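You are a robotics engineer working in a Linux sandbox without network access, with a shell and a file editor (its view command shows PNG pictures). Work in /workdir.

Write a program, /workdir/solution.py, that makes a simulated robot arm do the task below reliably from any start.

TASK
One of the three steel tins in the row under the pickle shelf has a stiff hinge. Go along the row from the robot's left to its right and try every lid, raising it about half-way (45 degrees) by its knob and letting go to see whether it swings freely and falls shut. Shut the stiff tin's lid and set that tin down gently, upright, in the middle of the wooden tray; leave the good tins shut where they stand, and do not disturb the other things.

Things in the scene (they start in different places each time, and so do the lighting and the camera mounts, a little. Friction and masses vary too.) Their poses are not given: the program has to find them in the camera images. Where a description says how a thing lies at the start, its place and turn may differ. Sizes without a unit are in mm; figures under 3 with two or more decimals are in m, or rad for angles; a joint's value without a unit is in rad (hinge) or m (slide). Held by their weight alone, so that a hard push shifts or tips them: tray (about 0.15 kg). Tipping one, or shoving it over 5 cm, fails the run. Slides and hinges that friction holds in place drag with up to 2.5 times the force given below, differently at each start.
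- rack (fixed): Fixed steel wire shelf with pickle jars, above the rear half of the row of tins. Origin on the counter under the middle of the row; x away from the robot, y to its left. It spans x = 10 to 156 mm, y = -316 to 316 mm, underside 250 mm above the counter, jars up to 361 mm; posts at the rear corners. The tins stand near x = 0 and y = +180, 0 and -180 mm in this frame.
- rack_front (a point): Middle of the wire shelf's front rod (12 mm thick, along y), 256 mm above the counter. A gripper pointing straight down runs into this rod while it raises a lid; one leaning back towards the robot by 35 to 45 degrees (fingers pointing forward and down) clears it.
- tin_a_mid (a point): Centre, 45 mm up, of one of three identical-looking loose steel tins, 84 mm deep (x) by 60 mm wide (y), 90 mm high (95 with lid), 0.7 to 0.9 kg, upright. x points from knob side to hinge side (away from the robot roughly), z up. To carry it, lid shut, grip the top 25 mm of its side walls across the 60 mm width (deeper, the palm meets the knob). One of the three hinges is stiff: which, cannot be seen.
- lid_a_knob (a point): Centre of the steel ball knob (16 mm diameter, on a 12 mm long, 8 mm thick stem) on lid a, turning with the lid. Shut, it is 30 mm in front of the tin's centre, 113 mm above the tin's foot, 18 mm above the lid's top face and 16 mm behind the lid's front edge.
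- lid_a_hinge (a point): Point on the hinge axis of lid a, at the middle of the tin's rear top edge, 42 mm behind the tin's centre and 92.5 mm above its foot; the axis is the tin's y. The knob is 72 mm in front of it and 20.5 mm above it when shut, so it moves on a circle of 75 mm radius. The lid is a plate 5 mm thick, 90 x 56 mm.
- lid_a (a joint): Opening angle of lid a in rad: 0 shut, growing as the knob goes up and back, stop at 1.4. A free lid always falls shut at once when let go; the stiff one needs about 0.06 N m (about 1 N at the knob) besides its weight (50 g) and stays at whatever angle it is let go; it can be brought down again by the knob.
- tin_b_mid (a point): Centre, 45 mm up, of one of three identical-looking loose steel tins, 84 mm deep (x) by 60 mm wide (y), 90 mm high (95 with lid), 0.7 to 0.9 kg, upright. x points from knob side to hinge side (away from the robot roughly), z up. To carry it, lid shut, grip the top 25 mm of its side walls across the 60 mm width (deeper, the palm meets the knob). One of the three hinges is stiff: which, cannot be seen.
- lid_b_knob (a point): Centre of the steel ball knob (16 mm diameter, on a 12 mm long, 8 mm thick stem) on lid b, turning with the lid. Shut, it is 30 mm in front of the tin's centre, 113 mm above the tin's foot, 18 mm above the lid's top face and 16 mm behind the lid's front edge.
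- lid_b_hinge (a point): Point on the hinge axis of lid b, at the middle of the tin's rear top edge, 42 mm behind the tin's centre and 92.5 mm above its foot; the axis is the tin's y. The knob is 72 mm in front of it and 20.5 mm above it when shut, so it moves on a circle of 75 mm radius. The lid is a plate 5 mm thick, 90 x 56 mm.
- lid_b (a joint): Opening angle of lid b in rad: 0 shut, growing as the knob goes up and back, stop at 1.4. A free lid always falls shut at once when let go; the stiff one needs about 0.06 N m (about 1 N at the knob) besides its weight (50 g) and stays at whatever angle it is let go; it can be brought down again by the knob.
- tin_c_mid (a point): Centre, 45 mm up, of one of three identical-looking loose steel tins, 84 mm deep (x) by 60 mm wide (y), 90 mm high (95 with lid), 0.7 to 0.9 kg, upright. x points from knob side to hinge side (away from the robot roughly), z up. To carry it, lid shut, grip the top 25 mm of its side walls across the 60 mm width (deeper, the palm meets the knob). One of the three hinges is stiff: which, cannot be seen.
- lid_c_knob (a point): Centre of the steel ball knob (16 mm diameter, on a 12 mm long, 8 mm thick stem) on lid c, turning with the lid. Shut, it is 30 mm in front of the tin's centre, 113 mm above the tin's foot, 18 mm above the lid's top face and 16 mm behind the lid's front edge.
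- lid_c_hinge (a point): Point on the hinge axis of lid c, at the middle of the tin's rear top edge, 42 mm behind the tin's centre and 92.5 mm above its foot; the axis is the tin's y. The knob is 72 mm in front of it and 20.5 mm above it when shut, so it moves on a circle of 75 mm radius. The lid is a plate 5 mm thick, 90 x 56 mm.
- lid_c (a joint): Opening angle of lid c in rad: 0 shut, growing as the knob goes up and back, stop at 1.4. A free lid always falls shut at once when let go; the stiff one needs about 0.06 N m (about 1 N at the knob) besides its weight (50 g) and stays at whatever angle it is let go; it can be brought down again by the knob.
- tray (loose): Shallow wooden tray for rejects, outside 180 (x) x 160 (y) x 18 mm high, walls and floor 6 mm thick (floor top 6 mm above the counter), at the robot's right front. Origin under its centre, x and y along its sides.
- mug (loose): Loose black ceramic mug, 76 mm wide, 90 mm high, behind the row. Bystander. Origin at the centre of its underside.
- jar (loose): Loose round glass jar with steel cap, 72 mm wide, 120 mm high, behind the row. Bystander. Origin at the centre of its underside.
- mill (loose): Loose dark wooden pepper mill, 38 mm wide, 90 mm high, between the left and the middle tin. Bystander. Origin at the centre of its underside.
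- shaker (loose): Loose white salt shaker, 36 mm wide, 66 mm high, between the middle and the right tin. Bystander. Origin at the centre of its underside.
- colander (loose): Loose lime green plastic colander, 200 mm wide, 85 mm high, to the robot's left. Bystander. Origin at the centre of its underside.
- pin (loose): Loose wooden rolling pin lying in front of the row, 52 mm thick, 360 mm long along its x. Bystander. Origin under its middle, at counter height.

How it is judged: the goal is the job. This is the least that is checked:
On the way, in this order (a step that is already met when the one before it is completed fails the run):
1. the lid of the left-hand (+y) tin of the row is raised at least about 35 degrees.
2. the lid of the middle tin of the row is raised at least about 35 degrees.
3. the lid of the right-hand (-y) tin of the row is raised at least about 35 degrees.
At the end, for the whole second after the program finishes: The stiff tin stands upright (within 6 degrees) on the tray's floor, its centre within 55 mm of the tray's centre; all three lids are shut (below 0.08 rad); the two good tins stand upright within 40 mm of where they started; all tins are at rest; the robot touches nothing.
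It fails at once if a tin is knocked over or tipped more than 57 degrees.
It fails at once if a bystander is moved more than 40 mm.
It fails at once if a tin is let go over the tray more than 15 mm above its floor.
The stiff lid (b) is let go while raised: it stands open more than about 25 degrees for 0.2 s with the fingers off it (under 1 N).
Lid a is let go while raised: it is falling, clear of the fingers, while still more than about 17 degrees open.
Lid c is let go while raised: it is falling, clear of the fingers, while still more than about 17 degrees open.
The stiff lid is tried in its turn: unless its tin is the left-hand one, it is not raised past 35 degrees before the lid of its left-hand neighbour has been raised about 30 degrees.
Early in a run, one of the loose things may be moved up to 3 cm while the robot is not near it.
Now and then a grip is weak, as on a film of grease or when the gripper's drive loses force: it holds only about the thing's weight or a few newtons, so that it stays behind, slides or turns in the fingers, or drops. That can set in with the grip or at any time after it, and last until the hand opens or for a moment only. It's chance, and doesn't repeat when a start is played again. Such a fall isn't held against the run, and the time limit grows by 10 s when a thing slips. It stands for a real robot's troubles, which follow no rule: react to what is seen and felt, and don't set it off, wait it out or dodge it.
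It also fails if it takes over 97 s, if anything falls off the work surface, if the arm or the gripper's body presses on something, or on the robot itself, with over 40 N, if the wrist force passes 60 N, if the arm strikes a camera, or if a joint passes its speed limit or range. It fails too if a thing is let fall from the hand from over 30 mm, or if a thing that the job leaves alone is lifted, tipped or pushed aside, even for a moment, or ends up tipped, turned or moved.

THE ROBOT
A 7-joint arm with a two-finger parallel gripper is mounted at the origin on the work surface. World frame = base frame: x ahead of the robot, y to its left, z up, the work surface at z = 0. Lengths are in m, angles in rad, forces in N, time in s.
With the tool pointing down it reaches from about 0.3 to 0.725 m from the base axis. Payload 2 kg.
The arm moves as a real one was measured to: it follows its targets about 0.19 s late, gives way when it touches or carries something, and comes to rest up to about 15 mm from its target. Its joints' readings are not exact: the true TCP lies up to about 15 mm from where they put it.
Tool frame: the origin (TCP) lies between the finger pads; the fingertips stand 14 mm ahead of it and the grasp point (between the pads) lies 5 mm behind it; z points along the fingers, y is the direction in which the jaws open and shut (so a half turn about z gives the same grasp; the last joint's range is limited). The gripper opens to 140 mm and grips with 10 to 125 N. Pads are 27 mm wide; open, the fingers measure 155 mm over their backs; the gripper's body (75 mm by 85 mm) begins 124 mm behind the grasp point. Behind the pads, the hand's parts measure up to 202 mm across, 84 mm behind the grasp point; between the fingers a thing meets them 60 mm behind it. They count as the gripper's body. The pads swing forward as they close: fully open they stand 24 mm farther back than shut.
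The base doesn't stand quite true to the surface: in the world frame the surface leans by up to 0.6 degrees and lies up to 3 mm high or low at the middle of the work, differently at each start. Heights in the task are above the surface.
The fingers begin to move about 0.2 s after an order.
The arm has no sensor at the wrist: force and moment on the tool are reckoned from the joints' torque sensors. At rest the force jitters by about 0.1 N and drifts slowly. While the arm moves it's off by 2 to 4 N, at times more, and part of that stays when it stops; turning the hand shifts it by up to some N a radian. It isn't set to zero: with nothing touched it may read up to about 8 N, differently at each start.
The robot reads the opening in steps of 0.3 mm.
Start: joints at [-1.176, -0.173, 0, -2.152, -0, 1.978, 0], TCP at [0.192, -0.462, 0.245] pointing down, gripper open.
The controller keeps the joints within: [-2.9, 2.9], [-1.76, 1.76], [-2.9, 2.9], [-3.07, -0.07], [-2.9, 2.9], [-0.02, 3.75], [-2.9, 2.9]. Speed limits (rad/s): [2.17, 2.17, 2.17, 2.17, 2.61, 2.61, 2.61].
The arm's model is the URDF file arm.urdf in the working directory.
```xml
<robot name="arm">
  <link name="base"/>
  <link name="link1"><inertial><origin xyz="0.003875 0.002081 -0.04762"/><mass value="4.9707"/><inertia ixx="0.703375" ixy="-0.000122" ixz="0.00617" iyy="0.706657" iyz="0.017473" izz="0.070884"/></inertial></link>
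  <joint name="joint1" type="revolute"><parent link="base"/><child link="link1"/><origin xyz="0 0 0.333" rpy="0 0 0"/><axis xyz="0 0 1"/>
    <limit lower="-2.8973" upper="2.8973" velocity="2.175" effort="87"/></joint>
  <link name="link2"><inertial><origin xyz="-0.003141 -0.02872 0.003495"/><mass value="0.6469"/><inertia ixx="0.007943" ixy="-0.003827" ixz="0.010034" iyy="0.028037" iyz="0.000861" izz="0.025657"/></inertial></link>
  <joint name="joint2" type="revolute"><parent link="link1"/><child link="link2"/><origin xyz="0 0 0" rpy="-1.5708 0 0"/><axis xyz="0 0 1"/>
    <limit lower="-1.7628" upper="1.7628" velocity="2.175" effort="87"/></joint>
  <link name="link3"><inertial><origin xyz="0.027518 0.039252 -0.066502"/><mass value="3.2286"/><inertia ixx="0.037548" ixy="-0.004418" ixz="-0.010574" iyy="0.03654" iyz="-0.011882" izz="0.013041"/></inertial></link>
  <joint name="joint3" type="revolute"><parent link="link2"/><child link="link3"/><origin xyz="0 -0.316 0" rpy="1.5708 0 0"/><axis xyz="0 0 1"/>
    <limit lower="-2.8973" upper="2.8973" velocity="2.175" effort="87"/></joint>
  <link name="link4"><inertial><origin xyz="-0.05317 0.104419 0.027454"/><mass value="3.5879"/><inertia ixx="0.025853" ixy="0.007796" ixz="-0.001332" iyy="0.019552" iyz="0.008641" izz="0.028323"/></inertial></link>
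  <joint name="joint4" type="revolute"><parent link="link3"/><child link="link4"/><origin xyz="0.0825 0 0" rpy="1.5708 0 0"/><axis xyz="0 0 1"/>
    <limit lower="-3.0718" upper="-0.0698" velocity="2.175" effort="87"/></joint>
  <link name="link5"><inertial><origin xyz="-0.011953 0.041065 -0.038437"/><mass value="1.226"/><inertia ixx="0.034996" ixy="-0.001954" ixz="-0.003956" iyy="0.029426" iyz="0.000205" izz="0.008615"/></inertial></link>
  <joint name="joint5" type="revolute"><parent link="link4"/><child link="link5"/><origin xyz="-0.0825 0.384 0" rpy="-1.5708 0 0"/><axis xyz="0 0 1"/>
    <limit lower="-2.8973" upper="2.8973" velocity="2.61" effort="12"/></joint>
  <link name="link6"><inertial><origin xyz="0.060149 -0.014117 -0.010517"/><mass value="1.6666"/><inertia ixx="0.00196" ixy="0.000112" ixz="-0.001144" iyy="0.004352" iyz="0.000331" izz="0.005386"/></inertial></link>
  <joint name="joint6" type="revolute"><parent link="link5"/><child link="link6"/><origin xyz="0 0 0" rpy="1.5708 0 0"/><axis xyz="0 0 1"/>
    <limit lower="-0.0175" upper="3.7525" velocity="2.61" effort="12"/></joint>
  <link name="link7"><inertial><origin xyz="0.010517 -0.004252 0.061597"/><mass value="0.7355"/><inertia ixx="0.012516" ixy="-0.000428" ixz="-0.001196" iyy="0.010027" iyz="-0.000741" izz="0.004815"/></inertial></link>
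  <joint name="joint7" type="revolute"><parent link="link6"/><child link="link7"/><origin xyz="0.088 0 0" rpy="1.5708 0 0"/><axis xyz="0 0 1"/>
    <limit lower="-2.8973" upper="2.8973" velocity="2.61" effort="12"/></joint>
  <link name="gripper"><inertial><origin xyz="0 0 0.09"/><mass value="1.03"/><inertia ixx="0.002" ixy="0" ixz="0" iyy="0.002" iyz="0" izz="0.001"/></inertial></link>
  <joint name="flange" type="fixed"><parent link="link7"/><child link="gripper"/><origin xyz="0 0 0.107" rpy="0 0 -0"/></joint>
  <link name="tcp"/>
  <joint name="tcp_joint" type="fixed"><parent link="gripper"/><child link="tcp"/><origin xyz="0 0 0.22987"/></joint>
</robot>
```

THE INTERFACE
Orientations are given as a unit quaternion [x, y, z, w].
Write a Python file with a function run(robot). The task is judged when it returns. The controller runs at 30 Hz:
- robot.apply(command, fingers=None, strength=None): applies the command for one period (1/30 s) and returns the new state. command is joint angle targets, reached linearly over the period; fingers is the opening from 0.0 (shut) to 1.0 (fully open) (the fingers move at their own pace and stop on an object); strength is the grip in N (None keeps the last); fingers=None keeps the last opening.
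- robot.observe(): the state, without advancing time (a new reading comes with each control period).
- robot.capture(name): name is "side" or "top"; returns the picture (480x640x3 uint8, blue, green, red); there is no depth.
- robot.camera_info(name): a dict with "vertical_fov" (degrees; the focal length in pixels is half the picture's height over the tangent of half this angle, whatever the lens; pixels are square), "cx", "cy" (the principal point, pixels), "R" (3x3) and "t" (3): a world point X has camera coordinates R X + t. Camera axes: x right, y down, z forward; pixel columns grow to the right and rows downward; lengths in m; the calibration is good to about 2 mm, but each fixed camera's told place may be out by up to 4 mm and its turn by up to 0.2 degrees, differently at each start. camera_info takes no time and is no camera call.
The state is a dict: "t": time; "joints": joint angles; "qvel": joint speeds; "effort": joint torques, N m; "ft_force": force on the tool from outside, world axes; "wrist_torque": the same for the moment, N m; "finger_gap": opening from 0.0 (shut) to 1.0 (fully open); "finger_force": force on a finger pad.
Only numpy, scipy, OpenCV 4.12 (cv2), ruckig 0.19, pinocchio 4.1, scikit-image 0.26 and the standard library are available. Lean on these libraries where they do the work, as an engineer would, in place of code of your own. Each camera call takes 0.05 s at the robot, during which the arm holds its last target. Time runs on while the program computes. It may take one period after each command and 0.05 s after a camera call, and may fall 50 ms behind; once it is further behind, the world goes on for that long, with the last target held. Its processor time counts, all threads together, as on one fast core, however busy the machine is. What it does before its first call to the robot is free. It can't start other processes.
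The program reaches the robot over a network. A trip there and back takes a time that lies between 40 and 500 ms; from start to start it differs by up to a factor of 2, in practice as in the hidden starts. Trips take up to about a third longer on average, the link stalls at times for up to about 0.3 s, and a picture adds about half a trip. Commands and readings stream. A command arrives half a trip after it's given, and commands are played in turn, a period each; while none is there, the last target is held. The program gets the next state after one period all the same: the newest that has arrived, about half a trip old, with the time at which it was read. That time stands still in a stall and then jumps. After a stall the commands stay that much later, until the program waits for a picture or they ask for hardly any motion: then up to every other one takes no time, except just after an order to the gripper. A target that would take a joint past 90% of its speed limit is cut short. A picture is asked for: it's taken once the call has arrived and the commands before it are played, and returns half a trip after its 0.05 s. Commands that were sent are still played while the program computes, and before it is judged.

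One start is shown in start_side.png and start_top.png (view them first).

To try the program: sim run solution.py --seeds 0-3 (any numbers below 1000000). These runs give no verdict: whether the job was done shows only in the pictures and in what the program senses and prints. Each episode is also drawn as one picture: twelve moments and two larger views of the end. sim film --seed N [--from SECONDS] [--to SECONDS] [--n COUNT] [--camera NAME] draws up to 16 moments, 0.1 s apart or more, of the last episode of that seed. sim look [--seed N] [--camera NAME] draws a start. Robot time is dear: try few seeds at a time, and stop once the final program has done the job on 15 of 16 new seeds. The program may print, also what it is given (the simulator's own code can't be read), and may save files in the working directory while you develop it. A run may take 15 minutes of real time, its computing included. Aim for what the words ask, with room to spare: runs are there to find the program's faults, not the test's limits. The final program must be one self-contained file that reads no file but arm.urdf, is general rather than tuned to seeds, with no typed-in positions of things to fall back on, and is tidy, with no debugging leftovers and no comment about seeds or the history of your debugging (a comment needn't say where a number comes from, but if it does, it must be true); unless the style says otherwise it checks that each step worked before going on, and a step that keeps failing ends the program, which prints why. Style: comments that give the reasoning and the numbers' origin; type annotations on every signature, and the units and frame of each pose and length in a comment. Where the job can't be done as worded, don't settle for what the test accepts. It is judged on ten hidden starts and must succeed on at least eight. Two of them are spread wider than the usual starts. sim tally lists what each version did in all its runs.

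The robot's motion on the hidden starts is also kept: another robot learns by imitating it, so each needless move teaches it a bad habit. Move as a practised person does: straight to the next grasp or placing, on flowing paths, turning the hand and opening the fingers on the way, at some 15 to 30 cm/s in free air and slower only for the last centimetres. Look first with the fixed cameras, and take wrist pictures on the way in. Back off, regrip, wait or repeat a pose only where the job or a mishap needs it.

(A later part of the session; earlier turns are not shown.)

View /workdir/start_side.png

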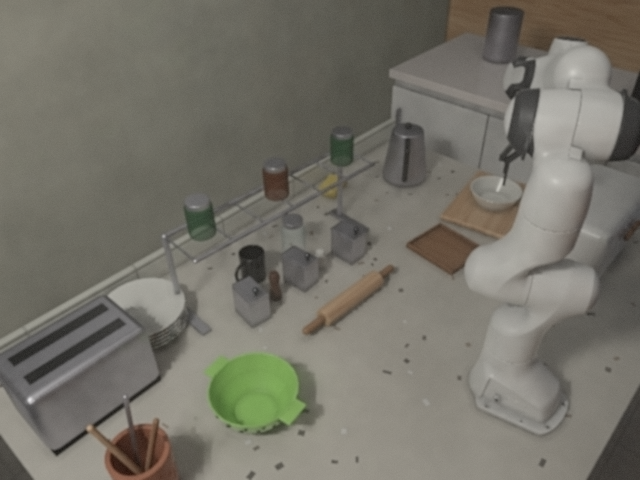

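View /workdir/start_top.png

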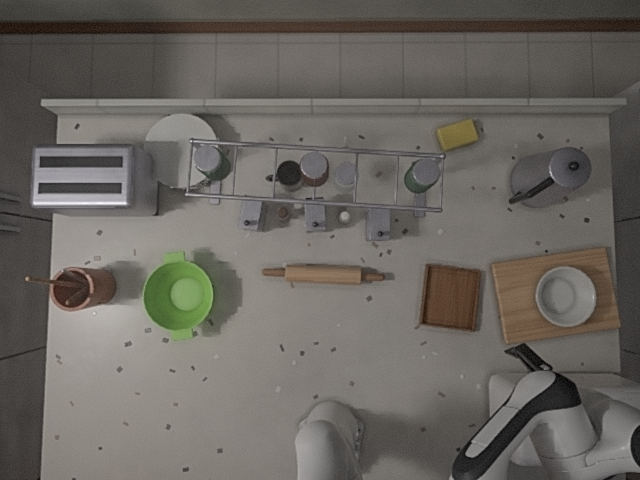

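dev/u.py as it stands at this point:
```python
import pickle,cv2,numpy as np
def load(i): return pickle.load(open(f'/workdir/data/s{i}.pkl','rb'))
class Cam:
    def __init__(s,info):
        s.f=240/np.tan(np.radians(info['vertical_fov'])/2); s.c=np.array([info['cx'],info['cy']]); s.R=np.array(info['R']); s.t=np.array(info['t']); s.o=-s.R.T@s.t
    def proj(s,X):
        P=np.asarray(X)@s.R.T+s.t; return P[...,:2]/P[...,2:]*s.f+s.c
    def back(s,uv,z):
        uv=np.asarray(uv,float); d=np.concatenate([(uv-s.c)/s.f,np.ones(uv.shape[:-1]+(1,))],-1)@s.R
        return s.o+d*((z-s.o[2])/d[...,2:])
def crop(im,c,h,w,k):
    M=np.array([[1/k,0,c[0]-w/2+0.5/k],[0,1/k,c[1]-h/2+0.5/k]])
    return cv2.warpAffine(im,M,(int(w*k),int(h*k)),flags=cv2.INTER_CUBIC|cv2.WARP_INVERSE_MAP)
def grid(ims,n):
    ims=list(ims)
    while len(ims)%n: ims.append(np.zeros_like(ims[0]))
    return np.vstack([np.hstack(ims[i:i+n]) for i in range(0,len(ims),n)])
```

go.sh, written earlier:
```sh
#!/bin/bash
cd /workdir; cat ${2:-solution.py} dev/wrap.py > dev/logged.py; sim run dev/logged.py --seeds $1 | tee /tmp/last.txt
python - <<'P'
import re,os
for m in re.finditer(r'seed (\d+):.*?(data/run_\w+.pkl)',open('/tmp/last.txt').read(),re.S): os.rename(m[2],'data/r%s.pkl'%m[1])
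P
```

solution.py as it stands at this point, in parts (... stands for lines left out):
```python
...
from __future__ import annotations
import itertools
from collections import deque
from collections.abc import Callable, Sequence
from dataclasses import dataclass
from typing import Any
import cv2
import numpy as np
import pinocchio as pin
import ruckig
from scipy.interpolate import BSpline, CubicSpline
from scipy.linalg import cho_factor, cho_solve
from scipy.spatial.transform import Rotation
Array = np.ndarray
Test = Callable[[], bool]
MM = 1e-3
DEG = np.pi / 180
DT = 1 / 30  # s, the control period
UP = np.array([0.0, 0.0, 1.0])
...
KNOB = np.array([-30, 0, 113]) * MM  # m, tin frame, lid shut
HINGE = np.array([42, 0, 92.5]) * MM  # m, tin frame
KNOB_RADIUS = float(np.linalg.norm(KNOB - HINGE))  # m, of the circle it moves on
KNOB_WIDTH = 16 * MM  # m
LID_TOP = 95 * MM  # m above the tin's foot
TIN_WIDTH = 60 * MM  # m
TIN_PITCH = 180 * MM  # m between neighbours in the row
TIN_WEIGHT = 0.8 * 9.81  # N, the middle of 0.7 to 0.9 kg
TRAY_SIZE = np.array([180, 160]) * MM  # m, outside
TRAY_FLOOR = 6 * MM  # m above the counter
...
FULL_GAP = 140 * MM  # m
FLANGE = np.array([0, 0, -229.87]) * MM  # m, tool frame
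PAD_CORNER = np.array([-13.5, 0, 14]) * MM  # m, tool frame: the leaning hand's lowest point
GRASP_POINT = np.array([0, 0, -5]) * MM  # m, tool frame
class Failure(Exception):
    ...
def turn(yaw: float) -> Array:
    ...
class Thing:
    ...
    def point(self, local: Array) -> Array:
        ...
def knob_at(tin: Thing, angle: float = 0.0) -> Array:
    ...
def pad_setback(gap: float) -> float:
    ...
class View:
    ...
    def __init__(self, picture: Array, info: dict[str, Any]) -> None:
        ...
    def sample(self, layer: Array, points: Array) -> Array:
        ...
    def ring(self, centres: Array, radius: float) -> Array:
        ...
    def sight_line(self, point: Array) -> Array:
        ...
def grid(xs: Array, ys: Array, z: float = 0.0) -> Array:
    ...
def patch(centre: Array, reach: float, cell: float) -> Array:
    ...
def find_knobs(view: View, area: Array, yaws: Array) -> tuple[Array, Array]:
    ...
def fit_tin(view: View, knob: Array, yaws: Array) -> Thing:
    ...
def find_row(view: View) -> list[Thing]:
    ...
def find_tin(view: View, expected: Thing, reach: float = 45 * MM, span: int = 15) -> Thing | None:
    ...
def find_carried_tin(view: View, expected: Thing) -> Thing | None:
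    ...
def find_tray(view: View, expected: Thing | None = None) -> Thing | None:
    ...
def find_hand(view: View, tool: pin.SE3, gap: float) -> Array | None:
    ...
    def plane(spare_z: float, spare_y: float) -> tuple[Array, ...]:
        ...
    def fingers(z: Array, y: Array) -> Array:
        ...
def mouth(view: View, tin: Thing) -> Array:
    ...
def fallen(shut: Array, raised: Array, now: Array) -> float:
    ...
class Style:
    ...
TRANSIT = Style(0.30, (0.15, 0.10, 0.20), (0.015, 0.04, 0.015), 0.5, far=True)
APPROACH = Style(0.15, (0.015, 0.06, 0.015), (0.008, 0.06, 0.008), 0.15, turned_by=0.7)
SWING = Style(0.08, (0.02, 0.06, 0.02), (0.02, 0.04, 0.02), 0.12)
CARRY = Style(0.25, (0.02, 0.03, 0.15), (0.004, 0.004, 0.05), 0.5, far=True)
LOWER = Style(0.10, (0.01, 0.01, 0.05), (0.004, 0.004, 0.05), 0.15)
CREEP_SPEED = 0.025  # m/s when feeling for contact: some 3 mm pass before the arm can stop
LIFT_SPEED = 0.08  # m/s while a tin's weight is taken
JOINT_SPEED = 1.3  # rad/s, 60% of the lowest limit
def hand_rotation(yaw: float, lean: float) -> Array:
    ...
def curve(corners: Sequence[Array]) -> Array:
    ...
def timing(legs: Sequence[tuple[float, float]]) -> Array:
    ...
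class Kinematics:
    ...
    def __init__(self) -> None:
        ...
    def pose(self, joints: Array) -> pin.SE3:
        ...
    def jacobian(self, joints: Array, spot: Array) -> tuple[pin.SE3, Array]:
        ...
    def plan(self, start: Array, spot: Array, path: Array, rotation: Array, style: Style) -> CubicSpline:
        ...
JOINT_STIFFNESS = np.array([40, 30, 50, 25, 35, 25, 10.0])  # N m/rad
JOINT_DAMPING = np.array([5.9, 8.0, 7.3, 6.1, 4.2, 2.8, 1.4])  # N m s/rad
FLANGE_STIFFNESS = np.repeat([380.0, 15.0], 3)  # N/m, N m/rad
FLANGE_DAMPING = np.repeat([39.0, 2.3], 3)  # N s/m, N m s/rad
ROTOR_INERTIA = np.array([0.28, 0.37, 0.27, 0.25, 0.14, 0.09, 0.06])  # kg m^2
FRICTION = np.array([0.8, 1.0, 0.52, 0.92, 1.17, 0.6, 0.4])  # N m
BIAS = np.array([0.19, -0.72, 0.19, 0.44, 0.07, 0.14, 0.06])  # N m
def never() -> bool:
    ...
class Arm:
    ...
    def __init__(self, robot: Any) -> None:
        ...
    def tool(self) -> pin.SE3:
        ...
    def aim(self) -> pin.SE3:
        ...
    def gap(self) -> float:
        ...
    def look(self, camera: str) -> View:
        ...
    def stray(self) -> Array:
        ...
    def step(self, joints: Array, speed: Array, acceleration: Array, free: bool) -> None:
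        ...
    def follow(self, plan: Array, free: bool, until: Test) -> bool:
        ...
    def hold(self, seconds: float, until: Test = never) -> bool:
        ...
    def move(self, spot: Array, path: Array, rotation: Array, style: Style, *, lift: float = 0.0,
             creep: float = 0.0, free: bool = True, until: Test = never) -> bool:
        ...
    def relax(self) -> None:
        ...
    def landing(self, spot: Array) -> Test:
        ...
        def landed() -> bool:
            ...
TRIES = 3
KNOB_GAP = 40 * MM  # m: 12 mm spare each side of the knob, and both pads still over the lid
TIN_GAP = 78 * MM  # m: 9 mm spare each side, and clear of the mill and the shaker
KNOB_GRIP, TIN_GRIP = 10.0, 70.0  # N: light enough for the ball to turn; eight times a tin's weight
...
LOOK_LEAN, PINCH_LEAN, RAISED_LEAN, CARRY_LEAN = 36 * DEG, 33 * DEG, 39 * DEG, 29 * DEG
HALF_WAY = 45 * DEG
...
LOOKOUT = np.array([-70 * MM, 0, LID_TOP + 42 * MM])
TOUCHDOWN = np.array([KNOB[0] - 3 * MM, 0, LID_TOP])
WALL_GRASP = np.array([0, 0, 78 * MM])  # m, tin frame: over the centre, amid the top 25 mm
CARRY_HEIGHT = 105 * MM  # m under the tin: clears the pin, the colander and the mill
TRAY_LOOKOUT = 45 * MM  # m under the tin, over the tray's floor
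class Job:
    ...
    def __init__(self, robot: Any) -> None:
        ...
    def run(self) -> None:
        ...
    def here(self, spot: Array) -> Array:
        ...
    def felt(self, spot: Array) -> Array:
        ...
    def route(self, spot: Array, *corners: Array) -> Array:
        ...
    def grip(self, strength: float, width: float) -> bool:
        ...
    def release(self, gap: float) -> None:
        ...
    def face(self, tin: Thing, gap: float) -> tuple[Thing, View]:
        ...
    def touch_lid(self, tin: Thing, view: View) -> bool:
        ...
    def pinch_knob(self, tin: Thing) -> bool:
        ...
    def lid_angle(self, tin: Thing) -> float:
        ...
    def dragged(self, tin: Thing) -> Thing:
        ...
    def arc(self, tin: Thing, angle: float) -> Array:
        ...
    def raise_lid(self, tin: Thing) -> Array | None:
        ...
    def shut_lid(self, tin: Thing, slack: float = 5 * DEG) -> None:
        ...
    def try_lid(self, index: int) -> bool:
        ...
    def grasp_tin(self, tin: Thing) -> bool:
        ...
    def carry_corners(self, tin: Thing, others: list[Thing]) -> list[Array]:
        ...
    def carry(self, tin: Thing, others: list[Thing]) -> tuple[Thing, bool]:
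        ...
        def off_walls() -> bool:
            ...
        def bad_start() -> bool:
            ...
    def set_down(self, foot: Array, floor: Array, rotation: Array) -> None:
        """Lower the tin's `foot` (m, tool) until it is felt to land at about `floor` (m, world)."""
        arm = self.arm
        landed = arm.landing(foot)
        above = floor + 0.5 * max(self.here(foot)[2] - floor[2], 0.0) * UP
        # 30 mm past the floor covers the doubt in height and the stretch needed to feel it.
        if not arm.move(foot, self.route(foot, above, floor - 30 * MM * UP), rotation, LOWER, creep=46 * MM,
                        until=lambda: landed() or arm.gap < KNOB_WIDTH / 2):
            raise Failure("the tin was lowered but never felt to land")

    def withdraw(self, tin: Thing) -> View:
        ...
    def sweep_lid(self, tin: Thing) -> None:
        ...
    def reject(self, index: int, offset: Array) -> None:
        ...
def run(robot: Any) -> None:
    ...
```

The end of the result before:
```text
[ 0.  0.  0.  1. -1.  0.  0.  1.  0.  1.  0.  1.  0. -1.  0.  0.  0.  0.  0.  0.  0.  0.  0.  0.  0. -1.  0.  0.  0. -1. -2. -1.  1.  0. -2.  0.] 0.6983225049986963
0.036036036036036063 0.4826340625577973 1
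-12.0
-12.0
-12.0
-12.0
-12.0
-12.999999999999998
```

```bash
cd /workdir && python - <<'E'
s=open('solution.py').read()
def rep(a,b):
    global s
    assert s.count(a)==1,a
    s=s.replace(a,b)
rep('''        # 30 mm past the floor covers the doubt in height and the stretch needed to feel it.
        if not arm.move(foot, self.route(foot, above, floor - 30 * MM * UP), rotation, LOWER, creep=46 * MM,
                        until=lambda: landed() or arm.gap < KNOB_WIDTH / 2):
            raise Failure("the tin was lowered but never felt to land")
''','''        # 30 mm past the floor covers the doubt in height and the stretch needed to feel it.
        # By then the tin is down even if weak fingers slide on without feeling it land.
        arm.move(foot, self.route(foot, above, floor - 30 * MM * UP), rotation, LOWER, creep=46 * MM,
                 until=lambda: landed() or arm.gap < KNOB_WIDTH / 2)
''')
open('solution.py','w').write(s)
E
(cat solution.py dev/fault.py; echo "_faults(set(),{1:0.16, 2:0.03})") > /tmp/x.py; dev/go.sh 8 /tmp/x.py
```

```text
seed 8: ran (43.88 s, 0.17 s of it while the program computed)
  peaks (forces smoothed over 0.04 s; joint_speed as a share of its limit): {'wrist_N': 9.74, 'joint_speed': 0.5}
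  printed:
      0.3 row [[566.0, 287.0, 2], [564.0, 108.0, 1], [576.0, -77.0, -2]] tray [ 432. -362.] 0
      4.2 tin (array([0., 0.]), 0.0)
      4.2 hand [-6.7 -5.3]
      5.7 touch True [-6.5 -4.7 -3.5] [ 0.1 -0.1  0. ]
      6.2 pinch True [-3.3  0.1  1.2] 14.2 11.9
      7.7 raise True 45.7 [-1.4 -1.8]
      8.4 fallen 0.85  ab 0.363 bc 0.315 ac 0.055
     10.0 tin (array([-0.5,  0. ]), 0.0)
     10.0 hand [-0.   1.5]
     11.3 touch True [-6.5 -3.1 -3.8] [-0.1  0.   0. ]
     11.8 pinch True [-3.1 -0.1  2. ] 14.2 11.9
     13.4 raise True 46.0 [-2.5 -1.3]
     14.0 fallen 0.87  ab 0.323 bc 0.284 ac 0.042
     15.8 tin (array([0., 0.]), 0.0)
     15.8 hand [-0.5  6.5]
     17.1 touch True [-6.9  3.2 -5. ] [0.1 0.3 0. ]
     17.6 pinch True [-3.6 -0.6  1.5] 14.2 12.0
     19.5 raise True 47.4 [-2.3  0.8]
     20.2 fallen 0.08  ab 0.216 bc 0.020 ac 0.222
     22.1 shut 0.1
     24.2 grasp True 57.8 75.9
      fault starts 25.8333
     27.3 carry False [10.8 -6.4 -6. ] [-6.9  3.2 -5. ]
     28.3 tin (array([ 16.5, -68.5]), np.float64(-30.0))
     29.3 tin None
     29.3 hand [5.4 8.6]
     30.2 tin None
     30.2 hand [5.6 9. ]
     31.0 tin (array([-10.3,  33.5]), 10.0)
     31.0 hand [5.  8.2]
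     34.8 shut -25.5
     36.0 tin (array([-0.4,  0.9]), 3.0)
     36.0 hand [ 1.5 -0.3]
     37.1 grasp False 77.9 4.1
     38.5 tin (array([ 1. , -0.5]), 0.0)
     38.5 hand [0.9 0.1]
     39.7 grasp False 77.9 5.4
     41.2 tin (array([ 2.3, -1. ]), -1.0)
     41.2 hand [-0.9 -0.1]
     42.4 grasp False 77.9 4.3
    Stopped: the stiff tin could not be carried to the tray.
    FORCE DROP 26.1333 75.21508092120712 0.0
    data/run_fe6b2d.pkl
seed 8 drawn, picture: /workdir/pics/film_36_8.png
1 run
```

View /workdir/pics/film_36_8.png

```bash
cd /workdir && sim film --seed 8 --from 25.6 --to 28 --n 12 --camera side; sim tally | tail -3
```

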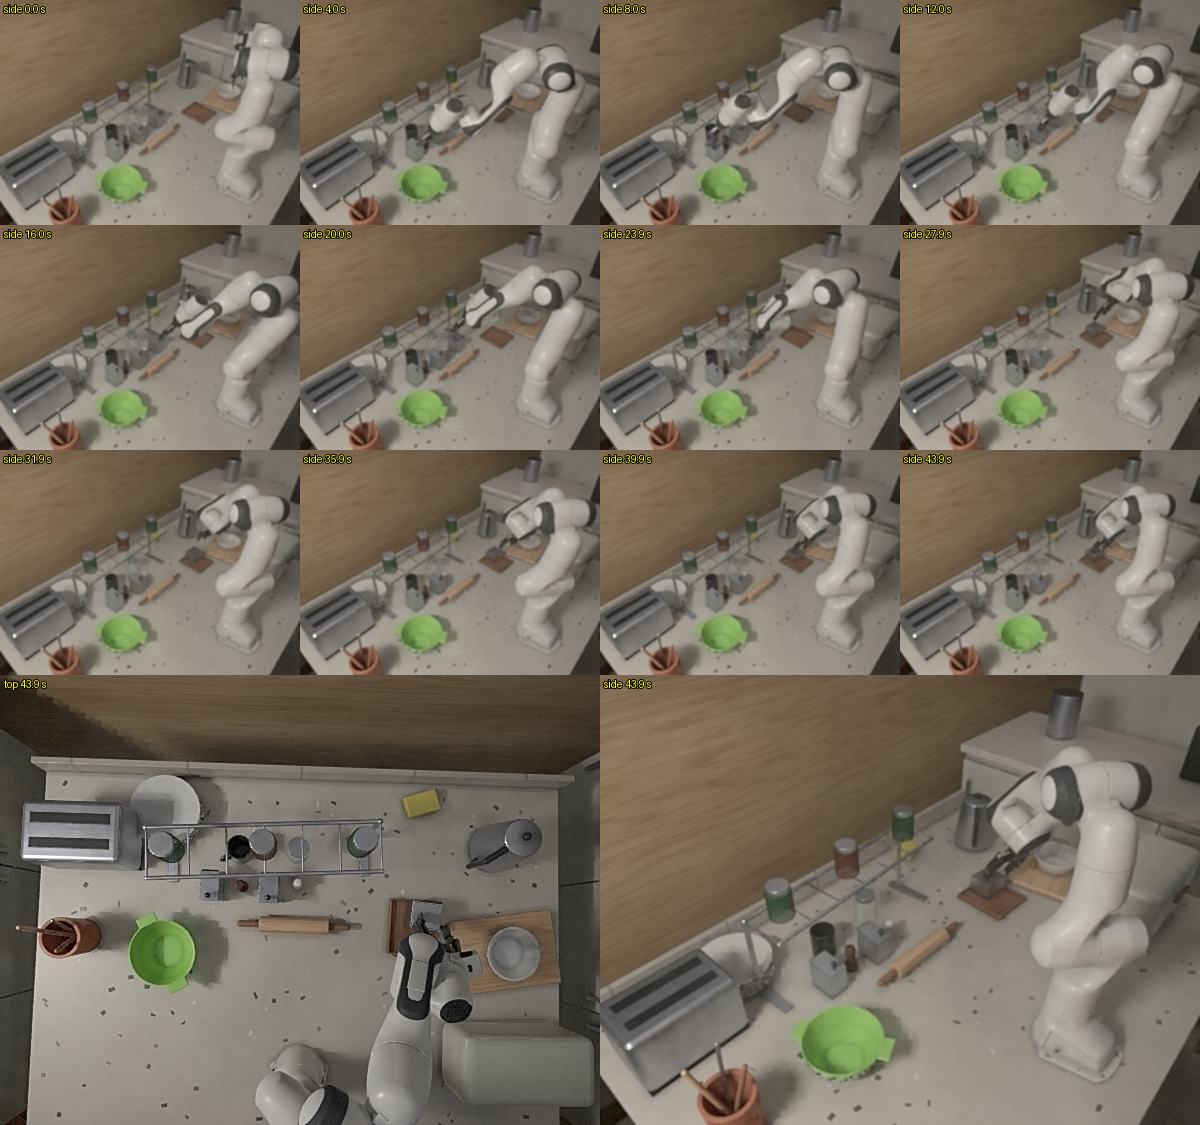

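```text
picture: /workdir/pics/part_1_8.png
version 8, dev/logged.py: 1 runs, on seeds 7; peak wrist force 9 N, highest fall 0 mm, largest shift of a thing to be left alone 3 mm
version 9, dev/logged.py: 1 runs, on seeds 8; peak wrist force 10 N, highest fall 61 mm, largest shift of a thing to be left alone 3 mm
The program as it stands hasn't run.
```

View /workdir/pics/part_1_8.png

```bash
cd /workdir && python - <<'E'
import sys; sys.path[:0]=['dev','.']
from u import *; import solution as S
np.set_printoptions(precision=1,suppress=True,linewidth=200)
d=pickle.load(open('data/r8.pkl','rb')); K=S.Kinematics()
for l in d['log']:
    if 24.1<l['t']<27.4: print('%.2f'%l['t'],K.pose(np.array(l['joints'])).translation*1e3,K.pose(l['ref']).translation*1e3,'%.1f %.1f'%(l['finger_gap']*140,l['finger_force']),np.array(l['ft_force']))
E
```

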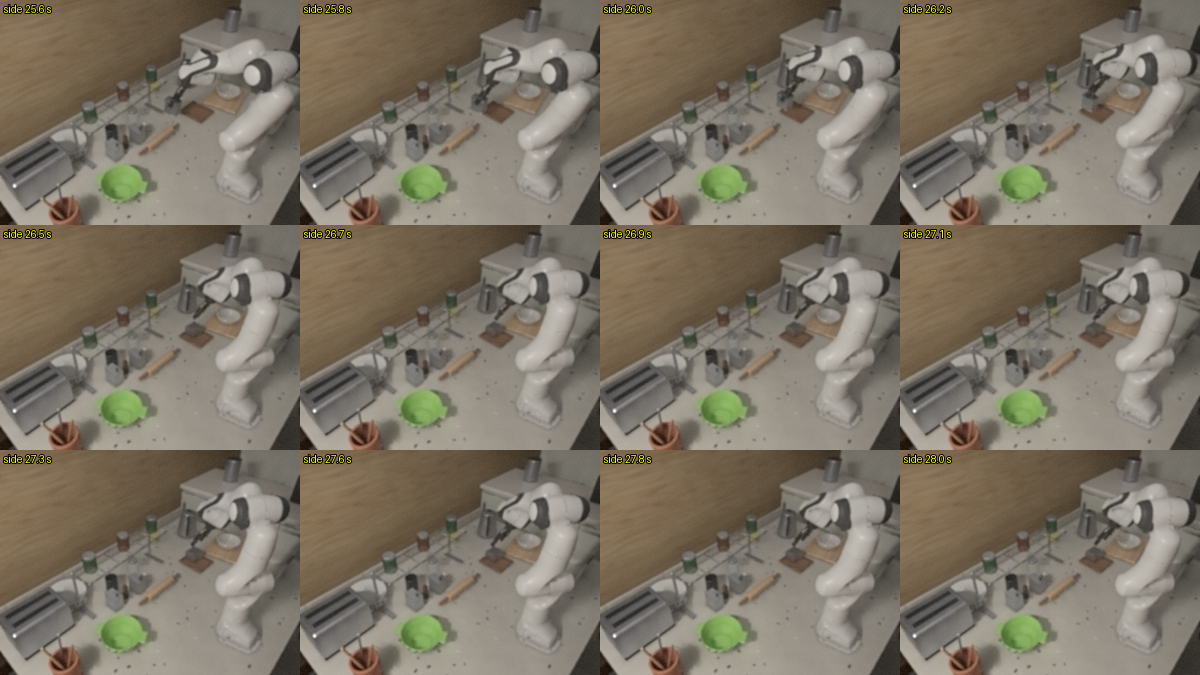

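```text
24.13 [586.2 -81.   76.9] [586.8 -80.5  75.6] 57.8 76.0 [ 5.2 -0.3  4.4]
24.17 [586.2 -81.   76.9] [586.8 -80.5  75.6] 57.8 75.9 [ 5.8 -0.2  3.8]
24.20 [586.2 -81.   76.9] [586.2 -81.   76.9] 57.8 75.9 [ 5.8 -0.2  3.6]
24.23 [586.2 -81.   76.9] [586.2 -81.   77. ] 57.8 75.9 [ 5.6 -0.3  3.8]
24.27 [586.2 -81.   76.9] [586.2 -81.   77.4] 57.8 75.9 [ 5.6 -0.2  3.7]
24.30 [586.2 -81.   76.9] [586.1 -81.   78.1] 57.8 75.9 [ 5.7 -0.2  3.7]
24.33 [586.2 -81.   76.9] [586.  -81.1  79.2] 57.8 75.9 [ 6.  -0.3  3.2]
24.37 [586.3 -81.1  77.1] [585.8 -81.1  80.8] 57.8 75.7 [ 5.9 -0.4 -0.1]
24.40 [586.2 -81.1  77.2] [585.6 -81.2  82.9] 57.8 75.4 [ 5.9 -0.3 -2.6]
24.43 [585.9 -81.1  77.4] [585.3 -81.2  85.2] 57.8 75.2 [ 6.2 -0.6 -4.6]
24.47 [585.3 -81.1  77.7] [585.  -81.3  87.8] 57.8 75.1 [ 6.4 -0.1 -5.4]
24.50 [584.7 -81.1  78.5] [584.6 -81.4  90.4] 57.8 75.1 [ 6.3 -0.  -6.2]
24.53 [584.1 -81.2  80. ] [584.3 -81.4  93.1] 57.8 75.1 [ 6.2 -0.1 -6.2]
24.56 [583.8 -81.3  81.5] [583.9 -81.5  95.7] 57.8 75.1 [ 6.4 -0.5 -5.8]
24.60 [583.5 -81.5  84.7] [583.5 -81.6  98.4] 57.8 75.1 [ 6.2 -0.5 -5.6]
24.63 [583.4 -81.7  87.5] [583.1 -81.7 101. ] 57.8 75.1 [ 5.7 -0.1 -6.1]
24.66 [583.4 -81.9  89.8] [582.7 -81.7 103.7] 57.8 75.2 [ 6.3 -0.8 -6.1]
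24.70 [583.3 -82.1  93.6] [582.2 -81.8 106.4] 57.8 75.2 [ 5.3 -1.  -5.9]
24.73 [583.3 -82.3  96.7] [581.7 -81.9 109.3] 57.8 75.2 [ 5.8 -0.2 -6.5]
24.77 [583.2 -82.4  99.8] [581.1 -82.1 112.5] 57.8 75.2 [ 6.1 -0.9 -6.3]
24.80 [583.  -82.5 102.8] [580.3 -82.2 116.1] 57.8 75.2 [ 5.8 -0.9 -5.7]
24.83 [582.7 -82.6 105.8] [579.5 -82.4 120.2] 57.8 75.2 [ 6.7 -0.1 -5.8]
24.87 [582.4 -82.6 108.9] [578.4 -82.6 124.9] 57.8 75.1 [ 7.1 -0.8 -6.8]
24.89 [582.  -82.7 111.3] [577.  -82.9 130.3] 57.8 75.1 [ 7.4 -0.3 -6.9]
24.93 [581.1 -82.7 115.7] [575.3 -83.4 136.2] 57.8 75.1 [ 7.6  0.1 -7.3]
24.97 [580.2 -82.8 119.7] [573.2 -83.9 142.7] 57.8 75.1 [ 8.9  1.4 -7.7]
25.00 [579.  -82.9 124.2] [570.6 -84.6 149.5] 57.8 75.1 [ 9.2  1.2 -6.9]
25.02 [577.9 -83.1 128.1] [567.4 -85.6 156.6] 57.8 75.1 [ 9.3  1.1 -6.9]
25.07 [575.7 -83.4 135.2] [563.5 -86.8 163.5] 57.8 75.1 [ 8.2  1.1 -7.7]
25.10 [573.5 -83.9 141.6] [558.8 -88.5 170.1] 57.8 75.1 [ 8.3  0.6 -7.6]
25.12 [571.6 -84.4 146.7] [553.1 -90.6 175.7] 57.8 75.1 [ 7.3  1.  -7.5]
25.16 [568.7 -85.3 153.9] [546.5 -93.2 179.7] 57.8 75.1 [ 8.5  1.3 -5.7]
25.20 [564.2 -86.9 163.1] [539.4 -96.2 181.7] 57.8 75.1 [ 8.5  1.1 -5.3]
25.23 [559.8 -88.6 170.1] [532.4 -99.7 182.1] 57.8 75.1 [ 9.5  1.6 -3.9]
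25.27 [554.6 -90.8 176.5] [ 526.  -104.3  181.9] 57.8 75.1 [10.1  2.6 -3. ]
25.30 [548.7 -93.5 181.5] [ 520.4 -110.2  182. ] 57.8 75.1 [ 8.9  2.3 -1.6]
25.33 [542.2 -96.7 184.8] [ 515.5 -116.7  182.2] 57.8 75.1 [ 7.6  1.8 -1.1]
25.37 [ 535.5 -100.6  186.2] [ 511.2 -123.7  182.3] 57.8 75.1 [ 7.5  0.6 -2. ]
25.40 [ 528.9 -105.1  186.3] [ 507.4 -131.   182.4] 57.8 75.2 [ 5.7  1.6 -3.2]
25.43 [ 522.6 -110.5  185.6] [ 503.9 -138.5  182.6] 57.8 75.2 [ 5.7  2.3 -4.6]
25.47 [ 517.  -116.7  184.8] [ 500.8 -146.2  182.7] 57.8 75.2 [ 5.4  4.1 -5.1]
25.50 [ 512.1 -123.6  183.9] [ 497.9 -154.   182.9] 57.8 75.2 [ 5.7  3.7 -4.8]
25.52 [ 508.8 -129.1  183.2] [ 495.3 -161.9  183.1] 57.8 75.2 [ 6.3  4.1 -4.9]
25.57 [ 504.  -138.6  182.4] [ 492.8 -169.8  183.3] 57.8 75.2 [ 4.5 -0.3 -4.8]
25.59 [ 501.6 -144.5  182.1] [ 490.5 -177.9  183.4] 57.8 75.2 [ 6.1  1.  -4.9]
25.63 [ 497.9 -154.5  181.7] [ 488.4 -185.9  183.6] 57.8 75.2 [ 6.7  0.4 -5.6]
25.67 [ 495.2 -162.6  181.7] [ 486.4 -194.   183.8] 57.8 75.2 [ 6.6  0.8 -5.8]
25.69 [ 493.3 -168.6  181.7] [ 484.5 -202.2  184. ] 57.8 75.2 [ 6.4  1.2 -4.4]
25.73 [ 490.9 -176.7  181.9] [ 482.8 -210.4  184.2] 57.8 75.3 [ 5.9  1.2 -5.6]
25.77 [ 488.3 -186.7  182.1] [ 481.1 -218.6  184.4] 57.8 75.3 [ 5.1  3.  -6.4]
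25.79 [ 486.8 -192.8  182.4] [ 479.5 -226.8  184.6] 57.8 75.3 [ 4.7  2.3 -5.8]
25.83 [ 484.6 -202.9  182.8] [ 477.9 -235.   184.8] 57.8 75.3 [ 5.8  0.9 -6.1]
25.87 [ 483.  -211.   183.2] [ 476.5 -243.2  185. ] 57.8 75.3 [ 6.8  1.3 -5.8]
25.90 [ 481.4 -219.2  183.5] [ 475.  -251.4  185. ] 57.8 75.3 [ 6.7  2.6 -5.7]
25.93 [ 480.  -227.3  183.9] [ 473.5 -259.6  184.9] 57.8 75.2 [ 5.9  1.6 -3.8]
25.97 [ 478.6 -235.5  184.3] [ 472.  -267.8  184.6] 57.8 75.2 [ 6.5  1.5 -3.1]
26.00 [ 477.2 -243.6  184.6] [ 470.6 -276.   184.1] 57.8 75.2 [ 4.8  0.5 -2.9]
26.03 [ 475.8 -251.8  184.8] [ 469.1 -284.2  183.4] 57.8 75.2 [ 4.8  0.1 -3.8]
26.07 [ 474.5 -260.   184.9] [ 467.7 -292.4  182.4] 57.8 75.2 [ 4.1  0.2 -3.9]
26.10 [ 473.2 -268.2  184.7] [ 466.2 -300.4  181.1] 57.8 75.2 [ 3.8  0.5 -3.1]
26.13 [ 471.8 -276.3  184.3] [ 464.8 -308.5  179.5] 61.4 0.0 [4.7 3.1 1. ]
26.17 [ 471.4 -285.2  185.3] [ 463.5 -316.4  177.4] 62.7 0.0 [5.  2.5 2.5]
26.20 [ 471.7 -294.5  187.3] [ 462.2 -324.1  174.9] 63.0 0.0 [5.7 1.7 2.2]
26.23 [ 472.  -303.7  189.4] [ 461.  -331.4  171.8] 63.0 0.0 [5.8 1.9 3.4]
26.27 [ 472.2 -312.7  191.2] [ 459.9 -338.2  168.1] 63.0 0.0 [6.  0.8 3.1]
26.30 [ 472.1 -321.3  192.3] [ 459.  -344.2  163.9] 63.0 0.0 [7.2 1.4 4.5]
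26.33 [ 471.7 -329.6  192.5] [ 458.3 -349.3  159.2] 63.0 0.0 [8.2 1.3 5. ]
26.37 [ 471.2 -337.3  191.5] [ 457.9 -353.3  154.4] 59.1 0.0 [9.  0.4 5.6]
26.40 [ 470.5 -344.5  189.5] [ 457.6 -356.4  149.6] 51.1 0.0 [6.8 1.2 5.9]
26.43 [ 469.8 -350.7  186.5] [ 457.6 -356.4  149.6] 42.9 0.0 [5.9 1.1 6.3]
26.46 [ 469.3 -354.8  183.6] [ 457.6 -356.4  149.6] 36.6 0.0 [5.8 0.1 6.1]
26.49 [ 468.7 -359.2  179.1] [ 457.6 -356.4  149.6] 28.0 0.0 [6.2 0.5 5.5]
26.53 [ 468.  -363.2  173. ] [ 457.6 -356.4  149.6] 17.8 0.0 [ 5.4 -0.1  5.3]
26.56 [ 467.7 -364.8  169.4] [ 457.6 -356.4  149.6] 11.5 0.0 [ 4.5 -0.4  4.7]
26.60 [ 466.8 -366.4  164.2] [ 457.6 -356.4  149.6] 1.6 0.0 [ 5.8 -1.4  1.3]
26.63 [ 466.2 -366.9  161.5] [ 457.6 -356.4  149.6] 0.3 0.0 [ 6.3 -1.1  1.8]
26.67 [ 466.  -366.9  160.2] [ 457.6 -356.4  149.6] 0.0 0.0 [ 5.3 -0.4  2.6]
26.70 [ 466.1 -366.7  160. ] [ 457.6 -356.4  149.6] 0.0 0.0 [4.9 0.  3.3]
26.73 [ 466.4 -366.8  160.4] [ 466.1 -366.7  160. ] 0.0 0.0 [4.8 0.  3.2]
26.77 [ 466.9 -366.9  161.1] [ 466.1 -366.7  160. ] 0.0 0.0 [4.7 0.3 3. ]
26.80 [ 467.3 -367.1  161.9] [ 466.1 -366.7  160. ] 0.0 0.0 [3.9 0.7 2.5]
26.83 [ 467.7 -367.2  162.6] [ 466.1 -366.7  160. ] 0.0 0.0 [4.3 0.8 2.3]
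26.87 [ 468.1 -367.5  163.3] [ 466.1 -366.7  160. ] 0.0 0.0 [4.1 1.5 2.1]
26.90 [ 468.4 -367.8  164.1] [ 466.1 -366.7  160. ] 0.0 0.0 [3.9 0.9 2.2]
26.93 [ 468.7 -368.1  164.9] [ 466.1 -366.7  160. ] 0.0 0.0 [4.2 0.2 2.6]
26.97 [ 468.8 -368.1  165.3] [ 466.1 -366.7  160. ] 0.0 0.0 [4.1 0.4 2.6]
27.00 [ 468.8 -368.1  165.2] [ 466.1 -366.7  160. ] 4.0 0.0 [4.2 0.5 1.8]
27.03 [ 468.7 -368.   165. ] [ 466.1 -366.7  160. ] 11.9 0.0 [4.3 0.2 2.2]
27.07 [ 468.6 -367.9  164.8] [ 466.1 -366.7  160. ] 20.1 0.0 [ 3.8 -0.3  2.6]
27.10 [ 468.5 -367.8  164.7] [ 466.1 -366.7  160. ] 28.7 0.0 [ 4.2 -0.1  2.7]
27.13 [ 468.4 -367.7  164.5] [ 466.1 -366.7  160. ] 37.0 0.0 [ 4.1 -0.2  2.7]
27.17 [ 468.3 -367.6  164.4] [ 466.1 -366.7  160. ] 45.2 0.0 [4.2 0.  2.9]
27.19 [ 468.3 -367.6  164.4] [ 466.1 -366.7  160. ] 51.5 0.0 [4.3 0.1 2.9]
27.23 [ 468.2 -367.6  164.3] [ 466.1 -366.7  160. ] 62.0 0.0 [ 4.3 -0.1  3.1]
27.27 [ 468.2 -367.6  164.3] [ 466.1 -366.7  160. ] 70.3 0.0 [4.5 0.1 3. ]
27.30 [ 468.2 -367.6  164.3] [ 466.1 -366.7  160. ] 78.5 0.0 [4.3 0.  2.9]
27.33 [ 468.2 -367.6  164.3] [ 466.1 -366.7  160. ] 85.1 0.0 [4.5 0.2 2.9]
27.37 [ 468.2 -367.6  164.3] [ 466.1 -366.7  160. ] 85.8 0.0 [ 4.4 -0.   2.9]
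```

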